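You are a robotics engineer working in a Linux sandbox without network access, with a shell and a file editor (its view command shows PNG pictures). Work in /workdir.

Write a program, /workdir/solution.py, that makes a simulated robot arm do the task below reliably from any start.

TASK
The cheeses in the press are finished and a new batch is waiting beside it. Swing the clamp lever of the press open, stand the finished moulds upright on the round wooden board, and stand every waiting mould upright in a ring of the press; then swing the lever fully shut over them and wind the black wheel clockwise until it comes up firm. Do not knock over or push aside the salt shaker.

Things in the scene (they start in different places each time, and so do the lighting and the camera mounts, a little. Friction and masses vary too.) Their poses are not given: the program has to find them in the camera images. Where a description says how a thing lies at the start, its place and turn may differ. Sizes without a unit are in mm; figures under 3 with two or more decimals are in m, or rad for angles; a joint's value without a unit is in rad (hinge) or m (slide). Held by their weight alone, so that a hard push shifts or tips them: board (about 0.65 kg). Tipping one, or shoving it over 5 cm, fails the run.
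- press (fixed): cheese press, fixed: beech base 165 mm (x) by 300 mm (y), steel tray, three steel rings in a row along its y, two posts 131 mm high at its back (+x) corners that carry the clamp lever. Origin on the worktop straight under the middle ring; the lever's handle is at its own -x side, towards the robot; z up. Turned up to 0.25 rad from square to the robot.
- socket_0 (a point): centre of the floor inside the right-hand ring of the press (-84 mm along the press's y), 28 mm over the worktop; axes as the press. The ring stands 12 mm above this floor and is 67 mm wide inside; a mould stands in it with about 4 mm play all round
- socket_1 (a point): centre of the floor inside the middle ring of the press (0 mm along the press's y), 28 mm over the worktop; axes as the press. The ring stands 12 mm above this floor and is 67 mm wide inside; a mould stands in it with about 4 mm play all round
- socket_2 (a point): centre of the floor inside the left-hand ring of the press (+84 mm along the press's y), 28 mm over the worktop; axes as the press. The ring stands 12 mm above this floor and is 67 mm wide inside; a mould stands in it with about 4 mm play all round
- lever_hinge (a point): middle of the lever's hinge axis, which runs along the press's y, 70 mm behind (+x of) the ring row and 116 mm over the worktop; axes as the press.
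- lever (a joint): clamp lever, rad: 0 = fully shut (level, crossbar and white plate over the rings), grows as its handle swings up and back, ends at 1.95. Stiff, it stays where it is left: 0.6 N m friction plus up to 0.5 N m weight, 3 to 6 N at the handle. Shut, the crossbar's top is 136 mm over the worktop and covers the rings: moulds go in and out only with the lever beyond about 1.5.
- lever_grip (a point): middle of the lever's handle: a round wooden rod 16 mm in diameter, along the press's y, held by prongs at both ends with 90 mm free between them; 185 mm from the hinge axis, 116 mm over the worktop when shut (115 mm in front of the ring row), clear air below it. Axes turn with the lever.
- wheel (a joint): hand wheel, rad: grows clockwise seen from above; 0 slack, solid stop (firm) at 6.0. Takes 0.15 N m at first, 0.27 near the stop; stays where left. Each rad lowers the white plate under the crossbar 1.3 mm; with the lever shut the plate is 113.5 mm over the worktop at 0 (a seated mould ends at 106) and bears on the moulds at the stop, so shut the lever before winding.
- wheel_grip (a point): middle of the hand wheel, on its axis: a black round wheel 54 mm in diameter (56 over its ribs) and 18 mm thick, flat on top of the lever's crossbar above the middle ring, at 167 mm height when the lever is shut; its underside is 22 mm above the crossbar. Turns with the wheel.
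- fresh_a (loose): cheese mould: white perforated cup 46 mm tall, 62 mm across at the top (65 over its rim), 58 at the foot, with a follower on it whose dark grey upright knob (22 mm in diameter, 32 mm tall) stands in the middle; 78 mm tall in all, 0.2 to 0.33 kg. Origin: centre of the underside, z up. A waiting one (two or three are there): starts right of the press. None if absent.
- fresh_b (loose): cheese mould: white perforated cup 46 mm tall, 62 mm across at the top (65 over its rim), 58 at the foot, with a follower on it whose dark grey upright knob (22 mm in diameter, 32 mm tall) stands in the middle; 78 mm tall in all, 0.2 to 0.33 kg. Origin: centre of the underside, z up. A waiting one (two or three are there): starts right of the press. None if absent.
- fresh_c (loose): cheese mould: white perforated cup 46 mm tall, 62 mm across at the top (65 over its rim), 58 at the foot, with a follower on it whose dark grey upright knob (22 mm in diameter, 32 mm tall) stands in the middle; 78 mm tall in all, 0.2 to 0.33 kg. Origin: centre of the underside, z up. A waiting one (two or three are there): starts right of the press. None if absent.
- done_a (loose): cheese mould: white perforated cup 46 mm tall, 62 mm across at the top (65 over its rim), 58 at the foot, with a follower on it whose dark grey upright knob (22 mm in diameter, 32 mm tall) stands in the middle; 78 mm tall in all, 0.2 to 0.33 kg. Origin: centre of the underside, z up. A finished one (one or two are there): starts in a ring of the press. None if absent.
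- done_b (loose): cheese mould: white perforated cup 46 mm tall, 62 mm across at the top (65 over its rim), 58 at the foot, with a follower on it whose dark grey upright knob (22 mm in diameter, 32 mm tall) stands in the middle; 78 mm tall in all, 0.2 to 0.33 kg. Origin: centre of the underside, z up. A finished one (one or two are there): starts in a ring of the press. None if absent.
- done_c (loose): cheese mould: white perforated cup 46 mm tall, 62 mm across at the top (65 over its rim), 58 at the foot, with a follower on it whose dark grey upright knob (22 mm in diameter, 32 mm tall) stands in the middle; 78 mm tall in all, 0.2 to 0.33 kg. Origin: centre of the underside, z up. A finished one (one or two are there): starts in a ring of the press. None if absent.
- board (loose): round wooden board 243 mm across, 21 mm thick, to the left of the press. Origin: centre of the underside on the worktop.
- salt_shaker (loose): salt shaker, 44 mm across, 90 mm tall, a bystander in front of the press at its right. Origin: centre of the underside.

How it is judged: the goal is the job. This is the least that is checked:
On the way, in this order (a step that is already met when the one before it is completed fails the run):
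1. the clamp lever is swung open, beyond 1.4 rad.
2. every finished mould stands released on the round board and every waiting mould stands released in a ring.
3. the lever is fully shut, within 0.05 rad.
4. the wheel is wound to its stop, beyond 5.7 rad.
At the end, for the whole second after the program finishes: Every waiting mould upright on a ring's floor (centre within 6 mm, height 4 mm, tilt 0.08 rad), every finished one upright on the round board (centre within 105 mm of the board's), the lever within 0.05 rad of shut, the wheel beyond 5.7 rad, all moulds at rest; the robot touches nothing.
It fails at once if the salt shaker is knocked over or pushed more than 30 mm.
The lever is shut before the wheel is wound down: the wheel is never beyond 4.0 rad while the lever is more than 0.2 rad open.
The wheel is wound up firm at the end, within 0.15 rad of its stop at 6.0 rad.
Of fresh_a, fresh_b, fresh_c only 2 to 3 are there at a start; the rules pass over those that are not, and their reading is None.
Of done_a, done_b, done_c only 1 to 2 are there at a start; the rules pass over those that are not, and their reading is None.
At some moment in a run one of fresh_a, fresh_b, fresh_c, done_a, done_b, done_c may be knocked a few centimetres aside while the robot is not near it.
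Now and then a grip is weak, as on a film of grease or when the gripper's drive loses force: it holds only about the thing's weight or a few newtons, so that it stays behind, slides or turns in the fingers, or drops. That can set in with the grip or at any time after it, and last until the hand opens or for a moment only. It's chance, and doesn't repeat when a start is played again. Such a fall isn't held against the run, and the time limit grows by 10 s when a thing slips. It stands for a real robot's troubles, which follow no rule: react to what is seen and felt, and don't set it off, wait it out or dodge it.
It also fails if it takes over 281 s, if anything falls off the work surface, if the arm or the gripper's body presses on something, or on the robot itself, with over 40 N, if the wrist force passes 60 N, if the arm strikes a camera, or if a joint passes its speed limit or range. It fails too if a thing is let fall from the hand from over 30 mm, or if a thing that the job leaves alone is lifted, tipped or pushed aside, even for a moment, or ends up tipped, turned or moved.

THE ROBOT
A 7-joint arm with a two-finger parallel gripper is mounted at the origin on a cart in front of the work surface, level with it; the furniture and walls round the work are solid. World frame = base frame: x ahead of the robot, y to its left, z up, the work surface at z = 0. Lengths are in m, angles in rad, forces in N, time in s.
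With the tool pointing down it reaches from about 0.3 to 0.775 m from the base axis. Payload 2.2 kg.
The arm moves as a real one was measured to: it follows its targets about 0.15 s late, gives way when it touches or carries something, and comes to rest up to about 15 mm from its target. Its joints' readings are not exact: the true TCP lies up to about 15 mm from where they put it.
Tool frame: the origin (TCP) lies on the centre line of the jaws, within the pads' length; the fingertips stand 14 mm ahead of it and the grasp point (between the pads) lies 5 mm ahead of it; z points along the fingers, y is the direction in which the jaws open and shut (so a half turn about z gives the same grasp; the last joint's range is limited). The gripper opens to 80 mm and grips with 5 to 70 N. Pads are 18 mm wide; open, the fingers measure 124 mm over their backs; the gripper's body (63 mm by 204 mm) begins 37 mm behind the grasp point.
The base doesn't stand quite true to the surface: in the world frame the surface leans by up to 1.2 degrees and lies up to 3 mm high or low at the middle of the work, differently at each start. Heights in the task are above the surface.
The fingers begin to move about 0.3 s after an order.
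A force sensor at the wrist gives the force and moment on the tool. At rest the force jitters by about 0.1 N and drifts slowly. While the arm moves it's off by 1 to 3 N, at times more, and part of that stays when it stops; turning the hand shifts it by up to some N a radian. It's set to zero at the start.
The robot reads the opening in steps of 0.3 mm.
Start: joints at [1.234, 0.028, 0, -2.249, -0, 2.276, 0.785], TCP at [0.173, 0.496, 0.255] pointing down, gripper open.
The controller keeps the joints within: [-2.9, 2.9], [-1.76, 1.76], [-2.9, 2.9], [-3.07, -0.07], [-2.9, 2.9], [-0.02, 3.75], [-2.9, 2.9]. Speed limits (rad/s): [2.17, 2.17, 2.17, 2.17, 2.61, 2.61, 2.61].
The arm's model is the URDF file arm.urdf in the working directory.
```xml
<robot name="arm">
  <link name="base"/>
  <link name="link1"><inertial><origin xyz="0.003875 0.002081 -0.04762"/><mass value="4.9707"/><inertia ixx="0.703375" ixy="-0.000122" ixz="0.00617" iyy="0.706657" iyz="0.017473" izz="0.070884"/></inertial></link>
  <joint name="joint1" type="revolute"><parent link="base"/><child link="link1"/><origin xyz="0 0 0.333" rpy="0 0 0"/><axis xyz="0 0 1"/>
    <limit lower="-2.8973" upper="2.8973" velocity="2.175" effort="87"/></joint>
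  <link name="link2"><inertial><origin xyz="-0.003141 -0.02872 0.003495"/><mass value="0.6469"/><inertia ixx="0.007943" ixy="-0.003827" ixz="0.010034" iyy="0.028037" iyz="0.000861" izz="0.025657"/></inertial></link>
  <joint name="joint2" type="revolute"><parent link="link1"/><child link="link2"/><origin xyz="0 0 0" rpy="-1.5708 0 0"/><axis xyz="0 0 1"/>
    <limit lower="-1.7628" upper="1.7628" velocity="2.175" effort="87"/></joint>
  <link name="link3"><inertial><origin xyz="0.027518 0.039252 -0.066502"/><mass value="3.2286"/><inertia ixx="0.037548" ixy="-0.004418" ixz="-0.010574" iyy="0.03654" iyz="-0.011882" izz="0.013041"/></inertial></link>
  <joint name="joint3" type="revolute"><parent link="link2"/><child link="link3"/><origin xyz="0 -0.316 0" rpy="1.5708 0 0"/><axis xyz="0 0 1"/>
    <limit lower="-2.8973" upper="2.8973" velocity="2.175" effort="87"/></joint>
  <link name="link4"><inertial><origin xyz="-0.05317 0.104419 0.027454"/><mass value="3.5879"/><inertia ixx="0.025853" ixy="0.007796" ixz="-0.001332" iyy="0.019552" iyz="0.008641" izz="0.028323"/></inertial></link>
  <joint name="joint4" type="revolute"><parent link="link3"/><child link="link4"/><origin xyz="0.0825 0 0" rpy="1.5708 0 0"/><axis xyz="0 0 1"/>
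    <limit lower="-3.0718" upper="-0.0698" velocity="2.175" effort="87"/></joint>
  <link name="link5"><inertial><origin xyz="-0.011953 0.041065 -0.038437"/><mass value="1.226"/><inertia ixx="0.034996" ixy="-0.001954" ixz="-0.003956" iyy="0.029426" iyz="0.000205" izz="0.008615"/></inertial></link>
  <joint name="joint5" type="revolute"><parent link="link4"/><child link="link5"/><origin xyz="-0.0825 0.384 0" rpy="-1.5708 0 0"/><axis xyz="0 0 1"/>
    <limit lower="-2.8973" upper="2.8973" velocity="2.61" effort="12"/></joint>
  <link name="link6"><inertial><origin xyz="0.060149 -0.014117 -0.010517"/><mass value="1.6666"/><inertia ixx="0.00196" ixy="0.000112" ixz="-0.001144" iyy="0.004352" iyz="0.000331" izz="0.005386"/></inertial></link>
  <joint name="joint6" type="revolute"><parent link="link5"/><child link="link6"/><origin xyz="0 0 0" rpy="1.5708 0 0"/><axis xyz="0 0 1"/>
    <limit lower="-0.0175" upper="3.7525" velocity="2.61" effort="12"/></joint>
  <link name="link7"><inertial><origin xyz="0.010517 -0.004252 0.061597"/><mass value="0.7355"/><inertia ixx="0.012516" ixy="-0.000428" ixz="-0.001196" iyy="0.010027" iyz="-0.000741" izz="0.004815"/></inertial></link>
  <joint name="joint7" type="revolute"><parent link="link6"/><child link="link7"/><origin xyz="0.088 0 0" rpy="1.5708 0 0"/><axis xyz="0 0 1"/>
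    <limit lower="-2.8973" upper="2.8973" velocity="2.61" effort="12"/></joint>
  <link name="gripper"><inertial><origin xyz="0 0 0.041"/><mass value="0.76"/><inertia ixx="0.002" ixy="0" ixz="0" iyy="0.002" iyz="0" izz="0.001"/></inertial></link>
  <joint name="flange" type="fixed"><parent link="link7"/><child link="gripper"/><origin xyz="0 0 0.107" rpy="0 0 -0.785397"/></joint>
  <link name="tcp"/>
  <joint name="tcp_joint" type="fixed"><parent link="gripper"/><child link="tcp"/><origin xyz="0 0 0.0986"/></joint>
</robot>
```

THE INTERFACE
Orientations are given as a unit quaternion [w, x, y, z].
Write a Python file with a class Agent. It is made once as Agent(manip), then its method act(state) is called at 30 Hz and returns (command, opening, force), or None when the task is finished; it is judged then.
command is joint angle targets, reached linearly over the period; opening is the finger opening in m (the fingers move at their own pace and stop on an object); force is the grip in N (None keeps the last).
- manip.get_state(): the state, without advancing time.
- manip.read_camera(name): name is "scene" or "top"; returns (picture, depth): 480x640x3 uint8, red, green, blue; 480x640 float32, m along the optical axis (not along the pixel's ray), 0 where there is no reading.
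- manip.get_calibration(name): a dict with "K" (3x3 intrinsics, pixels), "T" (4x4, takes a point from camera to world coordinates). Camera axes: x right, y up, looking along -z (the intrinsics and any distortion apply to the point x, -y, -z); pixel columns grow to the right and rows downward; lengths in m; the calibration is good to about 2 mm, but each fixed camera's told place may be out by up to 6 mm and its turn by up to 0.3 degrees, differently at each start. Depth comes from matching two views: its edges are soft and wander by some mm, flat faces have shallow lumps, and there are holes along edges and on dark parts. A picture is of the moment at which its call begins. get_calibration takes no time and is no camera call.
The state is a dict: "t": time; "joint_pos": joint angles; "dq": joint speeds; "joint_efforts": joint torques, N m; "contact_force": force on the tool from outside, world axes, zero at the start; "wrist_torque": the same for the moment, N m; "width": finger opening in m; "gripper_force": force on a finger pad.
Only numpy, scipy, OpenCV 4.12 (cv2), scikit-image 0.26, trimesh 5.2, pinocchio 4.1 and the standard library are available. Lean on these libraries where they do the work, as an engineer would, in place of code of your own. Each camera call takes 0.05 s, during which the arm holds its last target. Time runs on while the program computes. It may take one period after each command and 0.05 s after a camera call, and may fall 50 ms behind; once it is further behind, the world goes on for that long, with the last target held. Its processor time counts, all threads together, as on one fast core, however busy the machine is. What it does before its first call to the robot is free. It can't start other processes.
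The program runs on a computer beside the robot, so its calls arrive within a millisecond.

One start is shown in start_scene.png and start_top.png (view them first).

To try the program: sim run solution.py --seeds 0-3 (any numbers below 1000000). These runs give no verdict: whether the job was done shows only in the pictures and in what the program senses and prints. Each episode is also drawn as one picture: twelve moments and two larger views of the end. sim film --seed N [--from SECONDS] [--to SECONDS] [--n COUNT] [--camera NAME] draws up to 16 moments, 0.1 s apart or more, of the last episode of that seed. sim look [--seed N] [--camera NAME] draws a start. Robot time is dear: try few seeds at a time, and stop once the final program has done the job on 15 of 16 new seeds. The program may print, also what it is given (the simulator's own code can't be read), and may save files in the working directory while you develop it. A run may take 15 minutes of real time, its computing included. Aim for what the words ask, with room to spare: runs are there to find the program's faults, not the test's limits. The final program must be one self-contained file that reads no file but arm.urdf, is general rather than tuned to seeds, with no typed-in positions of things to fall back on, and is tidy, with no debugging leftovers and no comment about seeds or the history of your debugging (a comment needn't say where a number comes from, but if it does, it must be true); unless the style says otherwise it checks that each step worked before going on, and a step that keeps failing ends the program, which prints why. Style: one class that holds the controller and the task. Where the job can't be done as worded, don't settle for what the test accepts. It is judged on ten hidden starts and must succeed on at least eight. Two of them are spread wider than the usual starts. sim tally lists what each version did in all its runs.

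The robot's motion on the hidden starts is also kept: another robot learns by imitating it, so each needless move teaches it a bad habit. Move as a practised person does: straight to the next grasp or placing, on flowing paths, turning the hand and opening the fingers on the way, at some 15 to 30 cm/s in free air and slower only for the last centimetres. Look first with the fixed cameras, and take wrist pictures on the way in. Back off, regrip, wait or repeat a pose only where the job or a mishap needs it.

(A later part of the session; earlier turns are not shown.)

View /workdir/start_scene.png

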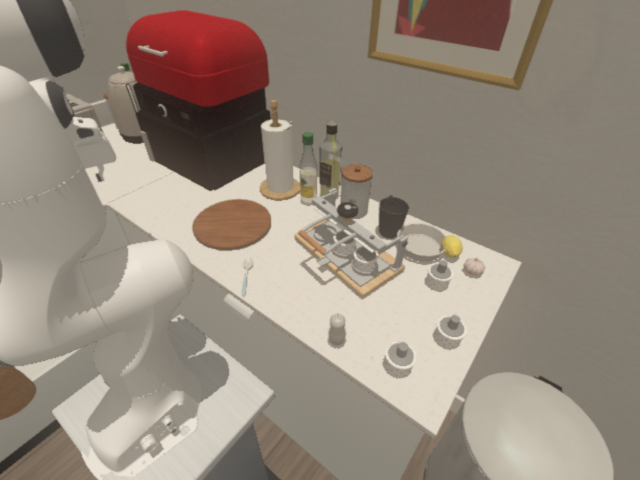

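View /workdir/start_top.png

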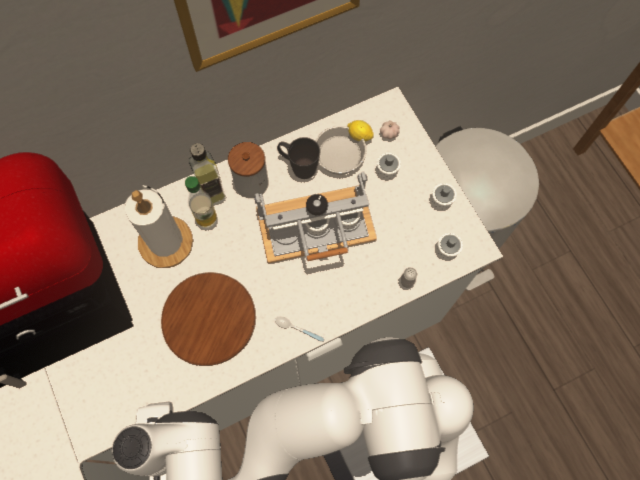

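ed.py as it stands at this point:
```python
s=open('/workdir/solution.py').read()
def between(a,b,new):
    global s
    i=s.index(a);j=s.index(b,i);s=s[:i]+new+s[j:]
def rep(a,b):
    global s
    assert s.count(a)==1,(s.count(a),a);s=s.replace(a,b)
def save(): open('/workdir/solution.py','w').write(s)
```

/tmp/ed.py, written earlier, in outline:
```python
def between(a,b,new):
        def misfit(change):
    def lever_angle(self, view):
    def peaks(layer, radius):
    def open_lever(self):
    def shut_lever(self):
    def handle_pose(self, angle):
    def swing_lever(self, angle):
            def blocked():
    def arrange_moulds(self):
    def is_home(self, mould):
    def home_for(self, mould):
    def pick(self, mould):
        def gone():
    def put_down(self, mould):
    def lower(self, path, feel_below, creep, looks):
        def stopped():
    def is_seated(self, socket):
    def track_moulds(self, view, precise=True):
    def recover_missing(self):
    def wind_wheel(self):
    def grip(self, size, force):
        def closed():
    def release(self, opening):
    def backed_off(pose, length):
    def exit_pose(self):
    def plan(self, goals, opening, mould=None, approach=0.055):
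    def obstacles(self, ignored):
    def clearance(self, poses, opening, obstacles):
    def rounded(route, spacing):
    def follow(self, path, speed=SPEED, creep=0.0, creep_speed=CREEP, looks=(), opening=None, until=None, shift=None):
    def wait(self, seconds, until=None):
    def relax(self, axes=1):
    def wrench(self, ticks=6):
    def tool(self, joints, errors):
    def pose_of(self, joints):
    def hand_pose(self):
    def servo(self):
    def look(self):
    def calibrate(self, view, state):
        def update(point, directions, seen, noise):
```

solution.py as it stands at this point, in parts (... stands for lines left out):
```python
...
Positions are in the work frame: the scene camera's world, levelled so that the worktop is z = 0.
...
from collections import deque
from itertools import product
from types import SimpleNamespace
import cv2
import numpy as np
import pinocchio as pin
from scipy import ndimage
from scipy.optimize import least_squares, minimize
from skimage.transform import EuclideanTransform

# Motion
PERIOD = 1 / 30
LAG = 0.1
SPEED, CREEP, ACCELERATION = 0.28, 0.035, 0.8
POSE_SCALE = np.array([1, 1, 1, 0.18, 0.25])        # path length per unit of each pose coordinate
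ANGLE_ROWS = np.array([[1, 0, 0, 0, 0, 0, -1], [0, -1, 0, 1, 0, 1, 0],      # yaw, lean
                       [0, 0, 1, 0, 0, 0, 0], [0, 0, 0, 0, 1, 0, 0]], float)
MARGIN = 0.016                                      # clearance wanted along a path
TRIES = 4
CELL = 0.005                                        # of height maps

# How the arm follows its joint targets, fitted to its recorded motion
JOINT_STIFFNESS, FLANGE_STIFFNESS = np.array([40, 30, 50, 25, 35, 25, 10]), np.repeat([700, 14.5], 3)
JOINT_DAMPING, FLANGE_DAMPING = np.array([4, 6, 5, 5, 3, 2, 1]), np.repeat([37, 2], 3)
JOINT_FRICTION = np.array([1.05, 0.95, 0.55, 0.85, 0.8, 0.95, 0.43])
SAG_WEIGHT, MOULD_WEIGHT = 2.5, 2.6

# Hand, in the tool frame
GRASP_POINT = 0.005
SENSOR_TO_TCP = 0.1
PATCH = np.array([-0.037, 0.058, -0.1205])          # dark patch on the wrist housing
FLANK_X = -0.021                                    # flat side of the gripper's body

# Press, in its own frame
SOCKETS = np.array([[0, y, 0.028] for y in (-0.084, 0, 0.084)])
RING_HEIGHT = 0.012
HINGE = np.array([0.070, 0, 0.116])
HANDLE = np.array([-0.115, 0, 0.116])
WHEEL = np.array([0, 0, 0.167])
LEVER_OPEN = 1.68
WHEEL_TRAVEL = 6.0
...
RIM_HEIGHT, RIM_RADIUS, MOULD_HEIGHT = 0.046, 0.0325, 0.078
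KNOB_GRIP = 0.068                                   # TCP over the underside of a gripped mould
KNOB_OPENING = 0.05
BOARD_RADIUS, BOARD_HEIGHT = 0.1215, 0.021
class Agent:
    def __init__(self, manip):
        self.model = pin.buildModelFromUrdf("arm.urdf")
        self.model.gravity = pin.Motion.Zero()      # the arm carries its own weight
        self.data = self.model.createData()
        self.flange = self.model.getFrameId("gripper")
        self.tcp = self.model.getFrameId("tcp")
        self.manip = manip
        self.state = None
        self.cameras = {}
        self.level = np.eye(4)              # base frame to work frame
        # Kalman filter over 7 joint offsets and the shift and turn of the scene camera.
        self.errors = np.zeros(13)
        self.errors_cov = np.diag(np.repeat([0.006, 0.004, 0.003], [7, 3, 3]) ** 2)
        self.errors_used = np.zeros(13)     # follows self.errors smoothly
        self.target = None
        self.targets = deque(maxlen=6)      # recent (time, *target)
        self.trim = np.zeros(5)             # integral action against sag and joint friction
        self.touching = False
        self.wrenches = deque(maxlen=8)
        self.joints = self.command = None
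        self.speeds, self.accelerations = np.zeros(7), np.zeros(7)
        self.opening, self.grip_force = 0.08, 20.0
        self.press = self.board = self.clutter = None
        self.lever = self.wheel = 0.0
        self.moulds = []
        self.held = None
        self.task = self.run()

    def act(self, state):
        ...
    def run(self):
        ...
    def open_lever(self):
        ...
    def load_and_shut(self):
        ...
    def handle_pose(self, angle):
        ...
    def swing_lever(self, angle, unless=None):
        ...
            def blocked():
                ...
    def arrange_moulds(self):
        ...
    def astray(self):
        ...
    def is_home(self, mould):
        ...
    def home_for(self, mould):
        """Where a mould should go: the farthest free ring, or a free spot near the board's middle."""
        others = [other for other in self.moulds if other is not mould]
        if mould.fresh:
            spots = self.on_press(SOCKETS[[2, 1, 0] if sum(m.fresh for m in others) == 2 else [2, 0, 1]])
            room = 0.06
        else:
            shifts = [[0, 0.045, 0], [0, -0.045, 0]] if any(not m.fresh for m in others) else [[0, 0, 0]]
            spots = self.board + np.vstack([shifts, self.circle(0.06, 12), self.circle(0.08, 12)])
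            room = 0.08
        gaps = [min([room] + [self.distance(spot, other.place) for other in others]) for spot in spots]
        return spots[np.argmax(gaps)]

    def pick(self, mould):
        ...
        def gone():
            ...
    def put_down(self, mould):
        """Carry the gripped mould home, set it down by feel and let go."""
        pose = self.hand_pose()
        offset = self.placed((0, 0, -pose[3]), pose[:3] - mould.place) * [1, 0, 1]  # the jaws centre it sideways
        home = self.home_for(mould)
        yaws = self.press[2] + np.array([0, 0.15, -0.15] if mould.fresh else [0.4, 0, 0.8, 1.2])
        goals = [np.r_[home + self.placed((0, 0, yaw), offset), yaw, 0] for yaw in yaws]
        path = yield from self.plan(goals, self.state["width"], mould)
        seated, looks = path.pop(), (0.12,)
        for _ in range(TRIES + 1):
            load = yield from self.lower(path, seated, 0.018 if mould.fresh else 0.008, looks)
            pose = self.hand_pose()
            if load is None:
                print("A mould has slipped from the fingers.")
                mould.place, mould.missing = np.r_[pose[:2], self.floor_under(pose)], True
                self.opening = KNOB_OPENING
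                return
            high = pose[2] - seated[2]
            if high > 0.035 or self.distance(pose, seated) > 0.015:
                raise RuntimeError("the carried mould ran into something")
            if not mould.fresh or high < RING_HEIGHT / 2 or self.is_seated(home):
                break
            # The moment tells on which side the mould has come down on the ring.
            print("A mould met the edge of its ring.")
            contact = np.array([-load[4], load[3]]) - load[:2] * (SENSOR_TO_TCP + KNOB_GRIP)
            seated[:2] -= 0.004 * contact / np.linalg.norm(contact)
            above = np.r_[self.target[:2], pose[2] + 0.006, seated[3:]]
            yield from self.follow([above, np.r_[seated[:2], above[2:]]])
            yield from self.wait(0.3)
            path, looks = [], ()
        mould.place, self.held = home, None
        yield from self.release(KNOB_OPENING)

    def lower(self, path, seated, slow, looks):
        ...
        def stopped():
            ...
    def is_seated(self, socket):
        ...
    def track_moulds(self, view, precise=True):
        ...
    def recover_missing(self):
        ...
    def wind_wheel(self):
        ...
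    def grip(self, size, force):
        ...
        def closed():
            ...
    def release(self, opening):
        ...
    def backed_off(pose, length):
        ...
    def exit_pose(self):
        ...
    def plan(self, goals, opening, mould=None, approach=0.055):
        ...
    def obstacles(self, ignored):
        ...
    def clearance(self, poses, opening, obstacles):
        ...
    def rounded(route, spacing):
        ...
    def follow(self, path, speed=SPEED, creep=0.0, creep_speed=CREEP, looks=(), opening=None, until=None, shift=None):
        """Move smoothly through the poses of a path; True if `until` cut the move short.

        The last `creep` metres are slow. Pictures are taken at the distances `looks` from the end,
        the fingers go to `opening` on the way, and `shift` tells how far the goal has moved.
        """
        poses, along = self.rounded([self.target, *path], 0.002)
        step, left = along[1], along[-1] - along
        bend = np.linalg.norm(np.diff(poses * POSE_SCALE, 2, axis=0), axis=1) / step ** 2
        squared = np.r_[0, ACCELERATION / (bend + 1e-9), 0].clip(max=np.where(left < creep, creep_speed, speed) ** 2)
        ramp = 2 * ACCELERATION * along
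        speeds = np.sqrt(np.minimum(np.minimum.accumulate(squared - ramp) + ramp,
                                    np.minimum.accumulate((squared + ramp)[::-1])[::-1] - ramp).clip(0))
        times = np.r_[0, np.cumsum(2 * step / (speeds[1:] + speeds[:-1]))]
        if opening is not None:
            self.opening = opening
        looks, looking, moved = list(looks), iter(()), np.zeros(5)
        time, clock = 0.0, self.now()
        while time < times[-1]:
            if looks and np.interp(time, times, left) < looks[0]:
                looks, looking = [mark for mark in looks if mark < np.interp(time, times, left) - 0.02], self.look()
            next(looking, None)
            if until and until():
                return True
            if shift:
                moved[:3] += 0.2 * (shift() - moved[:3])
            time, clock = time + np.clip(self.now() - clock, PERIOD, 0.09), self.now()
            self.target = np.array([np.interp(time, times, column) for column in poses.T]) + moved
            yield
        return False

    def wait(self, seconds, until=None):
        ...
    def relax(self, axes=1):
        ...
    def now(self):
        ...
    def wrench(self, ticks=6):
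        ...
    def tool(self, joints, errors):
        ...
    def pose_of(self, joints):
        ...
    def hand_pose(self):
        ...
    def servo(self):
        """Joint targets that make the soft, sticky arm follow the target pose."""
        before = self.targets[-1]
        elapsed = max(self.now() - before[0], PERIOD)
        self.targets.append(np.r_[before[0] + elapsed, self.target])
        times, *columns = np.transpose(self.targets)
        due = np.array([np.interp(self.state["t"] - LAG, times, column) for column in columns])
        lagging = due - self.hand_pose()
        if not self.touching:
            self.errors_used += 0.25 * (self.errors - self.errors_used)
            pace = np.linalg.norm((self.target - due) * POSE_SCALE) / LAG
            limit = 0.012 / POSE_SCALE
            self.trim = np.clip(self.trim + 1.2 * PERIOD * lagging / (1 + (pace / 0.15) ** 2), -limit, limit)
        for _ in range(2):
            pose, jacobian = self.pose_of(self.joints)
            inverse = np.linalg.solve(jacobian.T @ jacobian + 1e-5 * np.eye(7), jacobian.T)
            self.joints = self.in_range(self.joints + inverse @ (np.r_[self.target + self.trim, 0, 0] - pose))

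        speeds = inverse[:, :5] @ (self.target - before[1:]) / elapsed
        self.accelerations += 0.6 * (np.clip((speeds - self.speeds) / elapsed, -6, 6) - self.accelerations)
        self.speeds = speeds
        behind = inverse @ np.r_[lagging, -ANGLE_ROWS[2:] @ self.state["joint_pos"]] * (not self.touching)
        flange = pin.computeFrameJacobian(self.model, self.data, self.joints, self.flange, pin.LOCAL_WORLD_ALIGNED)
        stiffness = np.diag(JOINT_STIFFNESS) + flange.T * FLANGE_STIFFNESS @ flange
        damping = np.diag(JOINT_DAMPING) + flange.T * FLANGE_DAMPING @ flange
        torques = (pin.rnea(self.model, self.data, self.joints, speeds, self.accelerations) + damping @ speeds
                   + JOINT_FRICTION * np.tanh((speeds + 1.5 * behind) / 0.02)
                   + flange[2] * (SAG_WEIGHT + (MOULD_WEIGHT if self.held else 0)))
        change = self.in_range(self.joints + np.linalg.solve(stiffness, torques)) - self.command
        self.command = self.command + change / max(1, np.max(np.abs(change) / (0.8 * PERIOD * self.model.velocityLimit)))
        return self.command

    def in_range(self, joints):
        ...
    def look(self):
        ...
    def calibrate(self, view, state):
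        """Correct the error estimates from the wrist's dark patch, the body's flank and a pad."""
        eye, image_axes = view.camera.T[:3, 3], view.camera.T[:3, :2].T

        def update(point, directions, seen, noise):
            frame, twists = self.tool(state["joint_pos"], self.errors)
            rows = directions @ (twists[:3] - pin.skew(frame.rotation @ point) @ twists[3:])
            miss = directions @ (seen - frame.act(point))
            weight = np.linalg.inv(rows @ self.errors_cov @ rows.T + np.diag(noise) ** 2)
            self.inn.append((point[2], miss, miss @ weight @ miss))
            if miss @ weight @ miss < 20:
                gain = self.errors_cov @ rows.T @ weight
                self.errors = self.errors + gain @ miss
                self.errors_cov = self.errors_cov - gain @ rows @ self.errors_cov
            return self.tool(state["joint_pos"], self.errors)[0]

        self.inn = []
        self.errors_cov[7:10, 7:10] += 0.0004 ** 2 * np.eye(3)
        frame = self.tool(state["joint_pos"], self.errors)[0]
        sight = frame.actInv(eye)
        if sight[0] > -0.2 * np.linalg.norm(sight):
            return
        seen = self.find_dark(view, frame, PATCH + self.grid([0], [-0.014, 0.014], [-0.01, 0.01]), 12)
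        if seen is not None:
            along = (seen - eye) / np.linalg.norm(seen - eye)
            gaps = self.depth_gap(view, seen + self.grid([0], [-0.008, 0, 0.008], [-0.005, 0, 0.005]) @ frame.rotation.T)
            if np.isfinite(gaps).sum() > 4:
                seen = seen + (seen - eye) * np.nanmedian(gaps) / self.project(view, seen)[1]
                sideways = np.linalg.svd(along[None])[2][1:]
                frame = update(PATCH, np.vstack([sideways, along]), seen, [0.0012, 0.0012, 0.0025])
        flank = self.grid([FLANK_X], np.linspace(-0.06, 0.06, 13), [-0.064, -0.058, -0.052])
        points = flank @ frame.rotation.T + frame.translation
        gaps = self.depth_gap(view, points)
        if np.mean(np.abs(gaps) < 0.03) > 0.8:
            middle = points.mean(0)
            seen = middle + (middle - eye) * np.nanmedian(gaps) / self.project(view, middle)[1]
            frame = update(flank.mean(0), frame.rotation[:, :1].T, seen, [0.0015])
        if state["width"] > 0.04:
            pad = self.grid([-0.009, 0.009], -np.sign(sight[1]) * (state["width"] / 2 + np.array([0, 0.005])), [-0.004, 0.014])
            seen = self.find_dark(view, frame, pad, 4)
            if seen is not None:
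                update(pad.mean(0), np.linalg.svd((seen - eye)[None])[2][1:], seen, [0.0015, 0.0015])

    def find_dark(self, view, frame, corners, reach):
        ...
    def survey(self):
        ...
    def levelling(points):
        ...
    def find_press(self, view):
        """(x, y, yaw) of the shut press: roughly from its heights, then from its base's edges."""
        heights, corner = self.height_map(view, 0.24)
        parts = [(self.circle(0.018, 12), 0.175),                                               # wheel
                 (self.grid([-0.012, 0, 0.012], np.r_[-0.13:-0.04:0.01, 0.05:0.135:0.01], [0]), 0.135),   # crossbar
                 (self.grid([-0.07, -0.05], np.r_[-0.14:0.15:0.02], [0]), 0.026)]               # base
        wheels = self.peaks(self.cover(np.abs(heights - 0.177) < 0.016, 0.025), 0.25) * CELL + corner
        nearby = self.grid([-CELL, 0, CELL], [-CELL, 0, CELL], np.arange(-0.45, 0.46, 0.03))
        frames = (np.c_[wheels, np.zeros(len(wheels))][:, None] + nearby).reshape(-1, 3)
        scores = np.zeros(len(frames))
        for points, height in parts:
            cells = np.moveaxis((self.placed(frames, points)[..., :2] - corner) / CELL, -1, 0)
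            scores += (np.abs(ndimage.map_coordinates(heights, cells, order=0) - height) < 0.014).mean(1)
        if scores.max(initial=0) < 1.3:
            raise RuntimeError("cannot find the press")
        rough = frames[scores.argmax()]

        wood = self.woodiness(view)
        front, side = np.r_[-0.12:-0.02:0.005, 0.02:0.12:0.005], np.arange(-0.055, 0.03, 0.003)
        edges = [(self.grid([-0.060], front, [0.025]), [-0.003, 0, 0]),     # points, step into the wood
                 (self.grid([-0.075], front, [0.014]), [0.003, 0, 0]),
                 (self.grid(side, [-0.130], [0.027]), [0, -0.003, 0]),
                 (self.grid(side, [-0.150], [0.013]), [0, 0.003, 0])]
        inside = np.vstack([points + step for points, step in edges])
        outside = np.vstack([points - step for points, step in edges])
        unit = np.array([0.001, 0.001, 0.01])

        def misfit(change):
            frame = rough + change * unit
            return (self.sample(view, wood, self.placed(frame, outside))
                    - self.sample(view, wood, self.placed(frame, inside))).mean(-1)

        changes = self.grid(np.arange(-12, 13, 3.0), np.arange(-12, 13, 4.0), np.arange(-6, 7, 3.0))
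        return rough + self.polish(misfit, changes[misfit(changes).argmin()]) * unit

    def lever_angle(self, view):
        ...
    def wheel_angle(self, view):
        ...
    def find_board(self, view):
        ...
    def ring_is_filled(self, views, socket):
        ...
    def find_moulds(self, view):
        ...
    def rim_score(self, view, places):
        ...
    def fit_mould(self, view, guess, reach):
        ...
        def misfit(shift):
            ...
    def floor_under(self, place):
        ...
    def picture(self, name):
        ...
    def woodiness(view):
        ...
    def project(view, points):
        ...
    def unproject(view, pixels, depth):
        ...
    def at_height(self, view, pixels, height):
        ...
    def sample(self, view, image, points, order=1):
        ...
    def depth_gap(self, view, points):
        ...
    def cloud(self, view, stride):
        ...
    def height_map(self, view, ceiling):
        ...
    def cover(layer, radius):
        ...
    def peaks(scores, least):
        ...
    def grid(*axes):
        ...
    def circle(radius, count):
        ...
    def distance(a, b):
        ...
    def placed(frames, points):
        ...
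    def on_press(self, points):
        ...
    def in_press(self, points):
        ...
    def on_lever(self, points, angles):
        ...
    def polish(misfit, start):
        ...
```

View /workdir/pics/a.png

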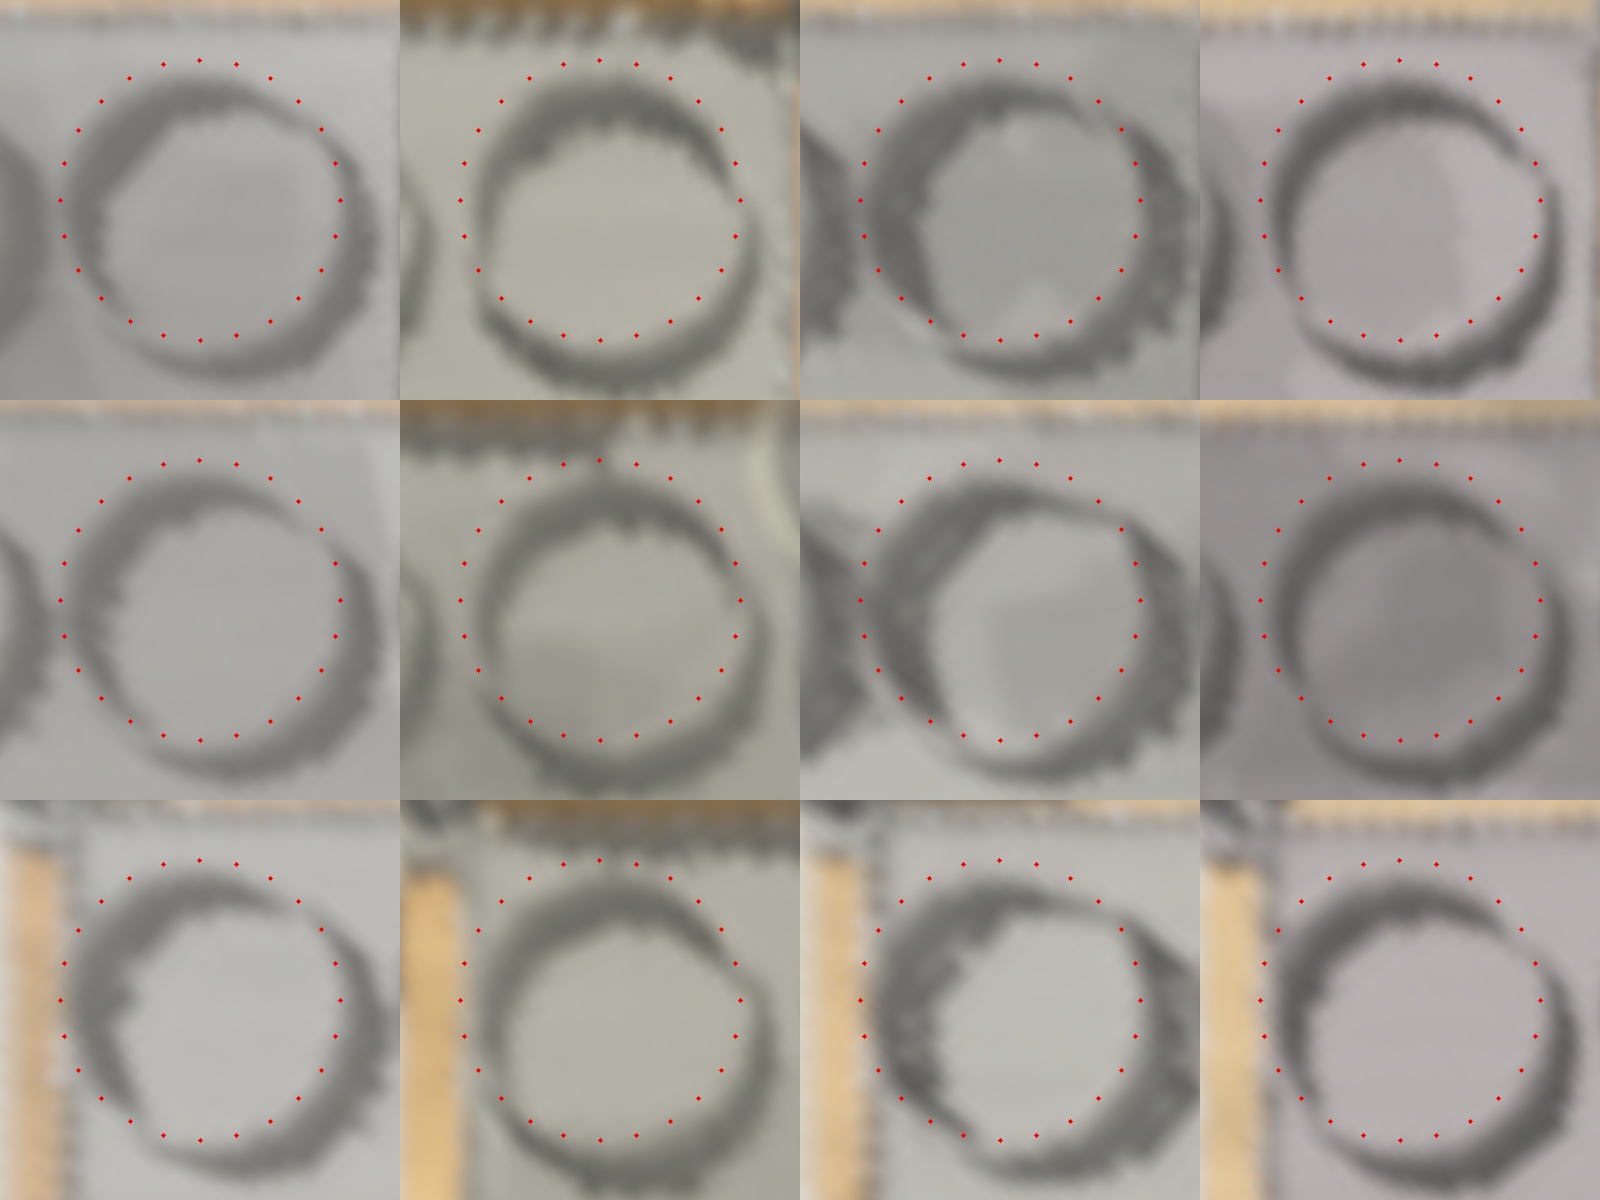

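```bash
cd /workdir; export OMP_NUM_THREADS=1 OPENBLAS_NUM_THREADS=1; python3 - <<'E'
from ed import *
rep("front, [0.025]","front, [0.027]");rep("front, [0.014]","front, [0.016]");rep("[-0.130], [0.027]","[-0.130], [0.028]");rep("[-0.150], [0.013]","[-0.150], [0.015]")
rep("[-0.037, 0.058, -0.1205]) ","[-0.0325, 0.0587, -0.1203])");rep("])         # dark","])       # dark")
rep("FLANK_X = -0.021","FLANK_X = -0.018");rep("np.array([0, 0.005]))","np.array([0.001, 0.008]))")
rep("[0.0012, 0.0012, 0.0025]","[0.0008, 0.0008, 0.0035]");rep("seen, [0.0015])","seen, [0.0012])");rep("0.0004 ** 2","0.0002 ** 2")
rep("self.errors = np.zeros(13)","self.errors = np.r_[USUAL_JOINT_ERRORS, np.zeros(6)]")
rep("self.errors_used = np.zeros(13)     #","self.errors_used = self.errors.copy()   #")
rep("SAG_WEIGHT, MOULD_WEIGHT = 2.5, 2.6\n","ROTOR_INERTIA, EXTRA_MASS, MOULD_MASS = 0.1, 0.25, 0.26\nUSUAL_JOINT_ERRORS = np.array([0.002, 0.005, 0.002, -0.009, 0.012, -0.013, 0.005])\n")
rep('''                   + flange[2] * (SAG_WEIGHT + (MOULD_WEIGHT if self.held else 0)))''','''                   + ROTOR_INERTIA * self.accelerations
                   + mass * flange[:3].T @ (flange[:3] @ self.accelerations + [0, 0, 9.81]))''')
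rep("        torques = (pin.rnea","        mass = EXTRA_MASS + (MOULD_MASS if self.held else 0)\n        torques = (pin.rnea")
rep("while time < times[-1]:","while time < times[-1] + EASING[-1] / 2:")
rep("np.interp(time, times, column) for column in poses.T]) + moved","np.interp(time - EASING, times, column).mean() for column in poses.T]) + moved")
rep("POSE_SCALE = ","EASING = np.linspace(0, 0.15, 6)                     # targets are averaged over these delays\nPOSE_SCALE = ")
rep("0.018 if mould.fresh else 0.008","0.02 if mould.fresh else 0.01")
rep("[[0, 0.045, 0], [0, -0.045, 0]]","[[0, 0.04, 0], [0, -0.04, 0]]");rep("room = 0.08\n","room = 0.073\n")
save()
E
cat > drop_tail.py <<'E'
def _arr(self):
    a=self
    for mould,y in zip(sorted(a.moulds,key=lambda m:(m.fresh,-a.in_press(m.place)[1])),(.245,.14,.06,-.05,-.16)):
        y+=(a.press[0]*1e5%1-.5)*.05
        if not (yield from a.pick(mould)): continue
        g=a.put_down(mould);k=0
        for _ in g:
            yy=a.in_press(a.target)[1]
            if k or yy>y-.085 and (mould.fresh or a.target[2]>.115):
                k+=1;a.opening=.04 if k<7 else 0
            yield
        a.held=None;a.moulds.remove(mould)
    a.opening=.05
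    yield from a.follow([np.r_[a.target[:2],.25,0,0],np.array([.4,.2,.25,.4,0]),np.array([.2,.48,.25,1.2,0])]);yield from a.wait(.5)
    a.picture('scene');a.picture('top');raise RuntimeError('end of test')
Agent.arrange_moulds=_arr
E
sed -i 's/a.moulds.remove(mould)/a.moulds=[m for m in a.moulds if m is not mould]/' drop_tail.py
cat solution.py dbg_tail.py drop_tail.py > droptest.py; time sim run droptest.py --seeds 6,7,10 | grep -v plan
```

```text
seed 6: ran (33.59 s, 0.19 s of it while the program computed)
  peaks (forces smoothed over 0.04 s; joint_speed as a share of its limit): {'wrist_N': 9.05, 'joint_speed': 0.57}
  printed:
    4.0 grip (True, 15.8, 'err', ([-0.1, -0.6, -1.6, -3.6, -2.1]), ([ 1.5, -0.9, -3. ]))
    6.7 swing_lever (float64(1.66), ([ 651.5,    9.6,  303.9, 1513.8,  -12.5]))
    10.3 grip (True, 21.2, 'err', ([-0.3, -0.5,  0.9,  5.7,  1.2]), ([ 0.4, -0.9,  0.3]))
    12.3 lower (None, 'rel', ([  9.3, -21.3,  53.3]))
    A mould has slipped from the fingers.
    12.3 put_down [-177.3  340.4   21. ]
    15.6 grip (True, 21.2, 'err', ([ 0.2, -0.5,  1. , -5.5,  2.7]), ([ 0.3, -0.8,  0.2]))
    17.5 lower (None, 'rel', ([ 30.4, -78.1,  58.4]))
    A mould has slipped from the fingers.
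    17.5 put_down [-150.  245.   21.]
    20.8 grip (True, 21.2, 'err', ([ 0.8, -1.2,  0.5, -1.4,  1.3]), ([ 0.4, -0.8,  0.3]))
    23.0 lower (None, 'rel', ([ 0.4,  0. , 15.8]))
    A mould has slipped from the fingers.
    23.0 put_down [ 1.2 84.1 28. ]
    A mould has moved while the hand was on its way.
    26.7 grip (True, 21.2, 'err', ([-0. , -0.9,  0.4, -4. ,  0.7]), ([ 0.5, -1. ,  0.1]))
    28.6 lower (None, 'rel', ([ -66.4, -135.6,   49.2]))
    A mould has slipped from the fingers.
    28.6 put_down [-58.2 -55.3  28. ]
    Stopped at 32.2 s: end of test
    data/r-0.0122 14 pictures; errors [  3.6   2.9   4.2  -9.9  13.5 -12.1   4.7   0.3  -0.4   6.2  -0.1  -1.4   0.3]
seed 7: ran (40.32 s, 0.15 s of it while the program computed)
  peaks (forces smoothed over 0.04 s; joint_speed as a share of its limit): {'wrist_N': 19.83, 'joint_speed': 0.61}
  printed:
    3.9 grip (True, 15.8, 'err', ([-0.4, -0.3, -1.5, -1.7, -2.3]), ([ 1.4, -1. , -2.6]))
    6.6 swing_lever (float64(1.68), ([ 670.4,   10.8,  304.1, 1433.7,  -13. ]))
    10.2 grip (True, 21.2, 'err', ([-0.8, -0.1,  0.7,  5.9, -0. ]), ([-0.1, -0.3, -0.1]))
    11.9 lower (None, 'rel', ([ 2.2, -6.2, 45.8]))
    A mould has slipped from the fingers.
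    11.9 put_down [-159.   331.2   21. ]
    15.3 grip (True, 21.2, 'err', ([ 0.3, -0.4,  1.3, -3.5,  2.4]), ([-0.1, -0.9, -0.1]))
    17.3 lower (None, 'rel', ([ 10.6, -42.9,  57.4]))
    A mould has slipped from the fingers.
    17.3 put_down [-138.9  256.5   21. ]
    20.9 grip (True, 21.2, 'err', ([ 0.7, -1.2,  0.8, -0.5,  2.1]), ([-0.1, -0.6,  0.2]))
    23.3 lower (None, 'rel', ([ 6.7,  2.9, 29.8]))
    A mould has slipped from the fingers.
    23.3 put_down [ 7.1 87.8 28. ]
    26.9 grip (True, 21.2, 'err', ([-0.9, -1. , -2.4, -2.2, -3.1]), ([-0. , -0.4,  0.7]))
    29.4 lower (None, 'rel', ([ -3.4, -11. ,  56.5]))
    A mould has slipped from the fingers.
    29.4 put_down [-3.  72.5 28. ]
    33.2 grip (True, 21.2, 'err', ([-0.1, -1. ,  0.8, -0.3,  1.3]), ([-0. , -0.4, -0. ]))
    35.4 lower (None, 'rel', ([ -62.4, -120.9,   50.4]))
    A mould has slipped from the fingers.
    35.4 put_down [-44.9 -44.4  28. ]
    Stopped at 38.9 s: end of test
    data/r-0.0349 16 pictures; errors [  1.    5.8   2.3  -4.1  14.5 -14.3   7.   -0.4   1.   -1.8   2.4   1.4  -0. ]
seed 10: ran (33.77 s, 0.1 s of it while the program computed)
  peaks (forces smoothed over 0.04 s; joint_speed as a share of its limit): {'wrist_N': 9.65, 'joint_speed': 0.61}
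  printed:
    3.9 grip (True, 15.8, 'err', ([ 0.7, -0.6, -1.1, -2.7,  0.2]), ([ 3.4, -1.7, -2.4]))
    6.7 swing_lever (float64(1.68), ([ 672.2,   -9.8,  304. , 1395.5,  -12.5]))
    10.2 grip (True, 21.2, 'err', ([-1. , -0.1,  0.8,  6.1, -0.1]), ([0.1, 0.2, 0.1]))
    11.9 lower (None, 'rel', ([ 35.6, -57.3,  57.4]))
    A mould has slipped from the fingers.
    11.9 put_down [-200.7  314.5   21. ]
    15.2 grip (True, 21.2, 'err', ([ 0.4, -0.9,  0.6, -5.5,  2.4]), ([ 0.3,  0.3, -0.1]))
    17.1 lower (None, 'rel', ([ 36.6, -99.8,  58.6]))
    A mould has slipped from the fingers.
    17.1 put_down [-183.6  233.4   21. ]
    20.5 grip (True, 21.2, 'err', ([ 0.6, -1.9,  0.4,  0.1,  1.1]), ([ 0.2, -0.1, -0.1]))
    22.6 lower (None, 'rel', ([ 0.4,  0. , 15.9]))
    A mould has slipped from the fingers.
    22.6 put_down [ 1.4 84.1 28. ]
    A mould has moved while the hand was on its way.
    26.5 grip (True, 21.2, 'err', ([-0.1, -0.9,  0.5, -4.2,  1.2]), ([ 0.2, -0.1,  0.4]))
    28.9 lower (None, 'rel', ([ -63.4, -125.1,  111.8]))
    A mould has slipped from the fingers.
    28.9 put_down [-40.1 -50.3  28. ]
    Stopped at 32.4 s: end of test
    data/r-0.0085 14 pictures; errors [  1.9   3.8  -0.   -4.8  12.8 -10.3   6.1   1.1   3.2   2.3   2.2  -0.5  -0.2]
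seed 6 drawn, picture: /workdir/pics/film_22_6.png
seed 7 drawn, picture: /workdir/pics/film_22_7.png
seed 10 drawn, picture: /workdir/pics/film_22_10.png
3 run

real	3m36.253s
user	0m0.094s
sys	0m0.041s
```

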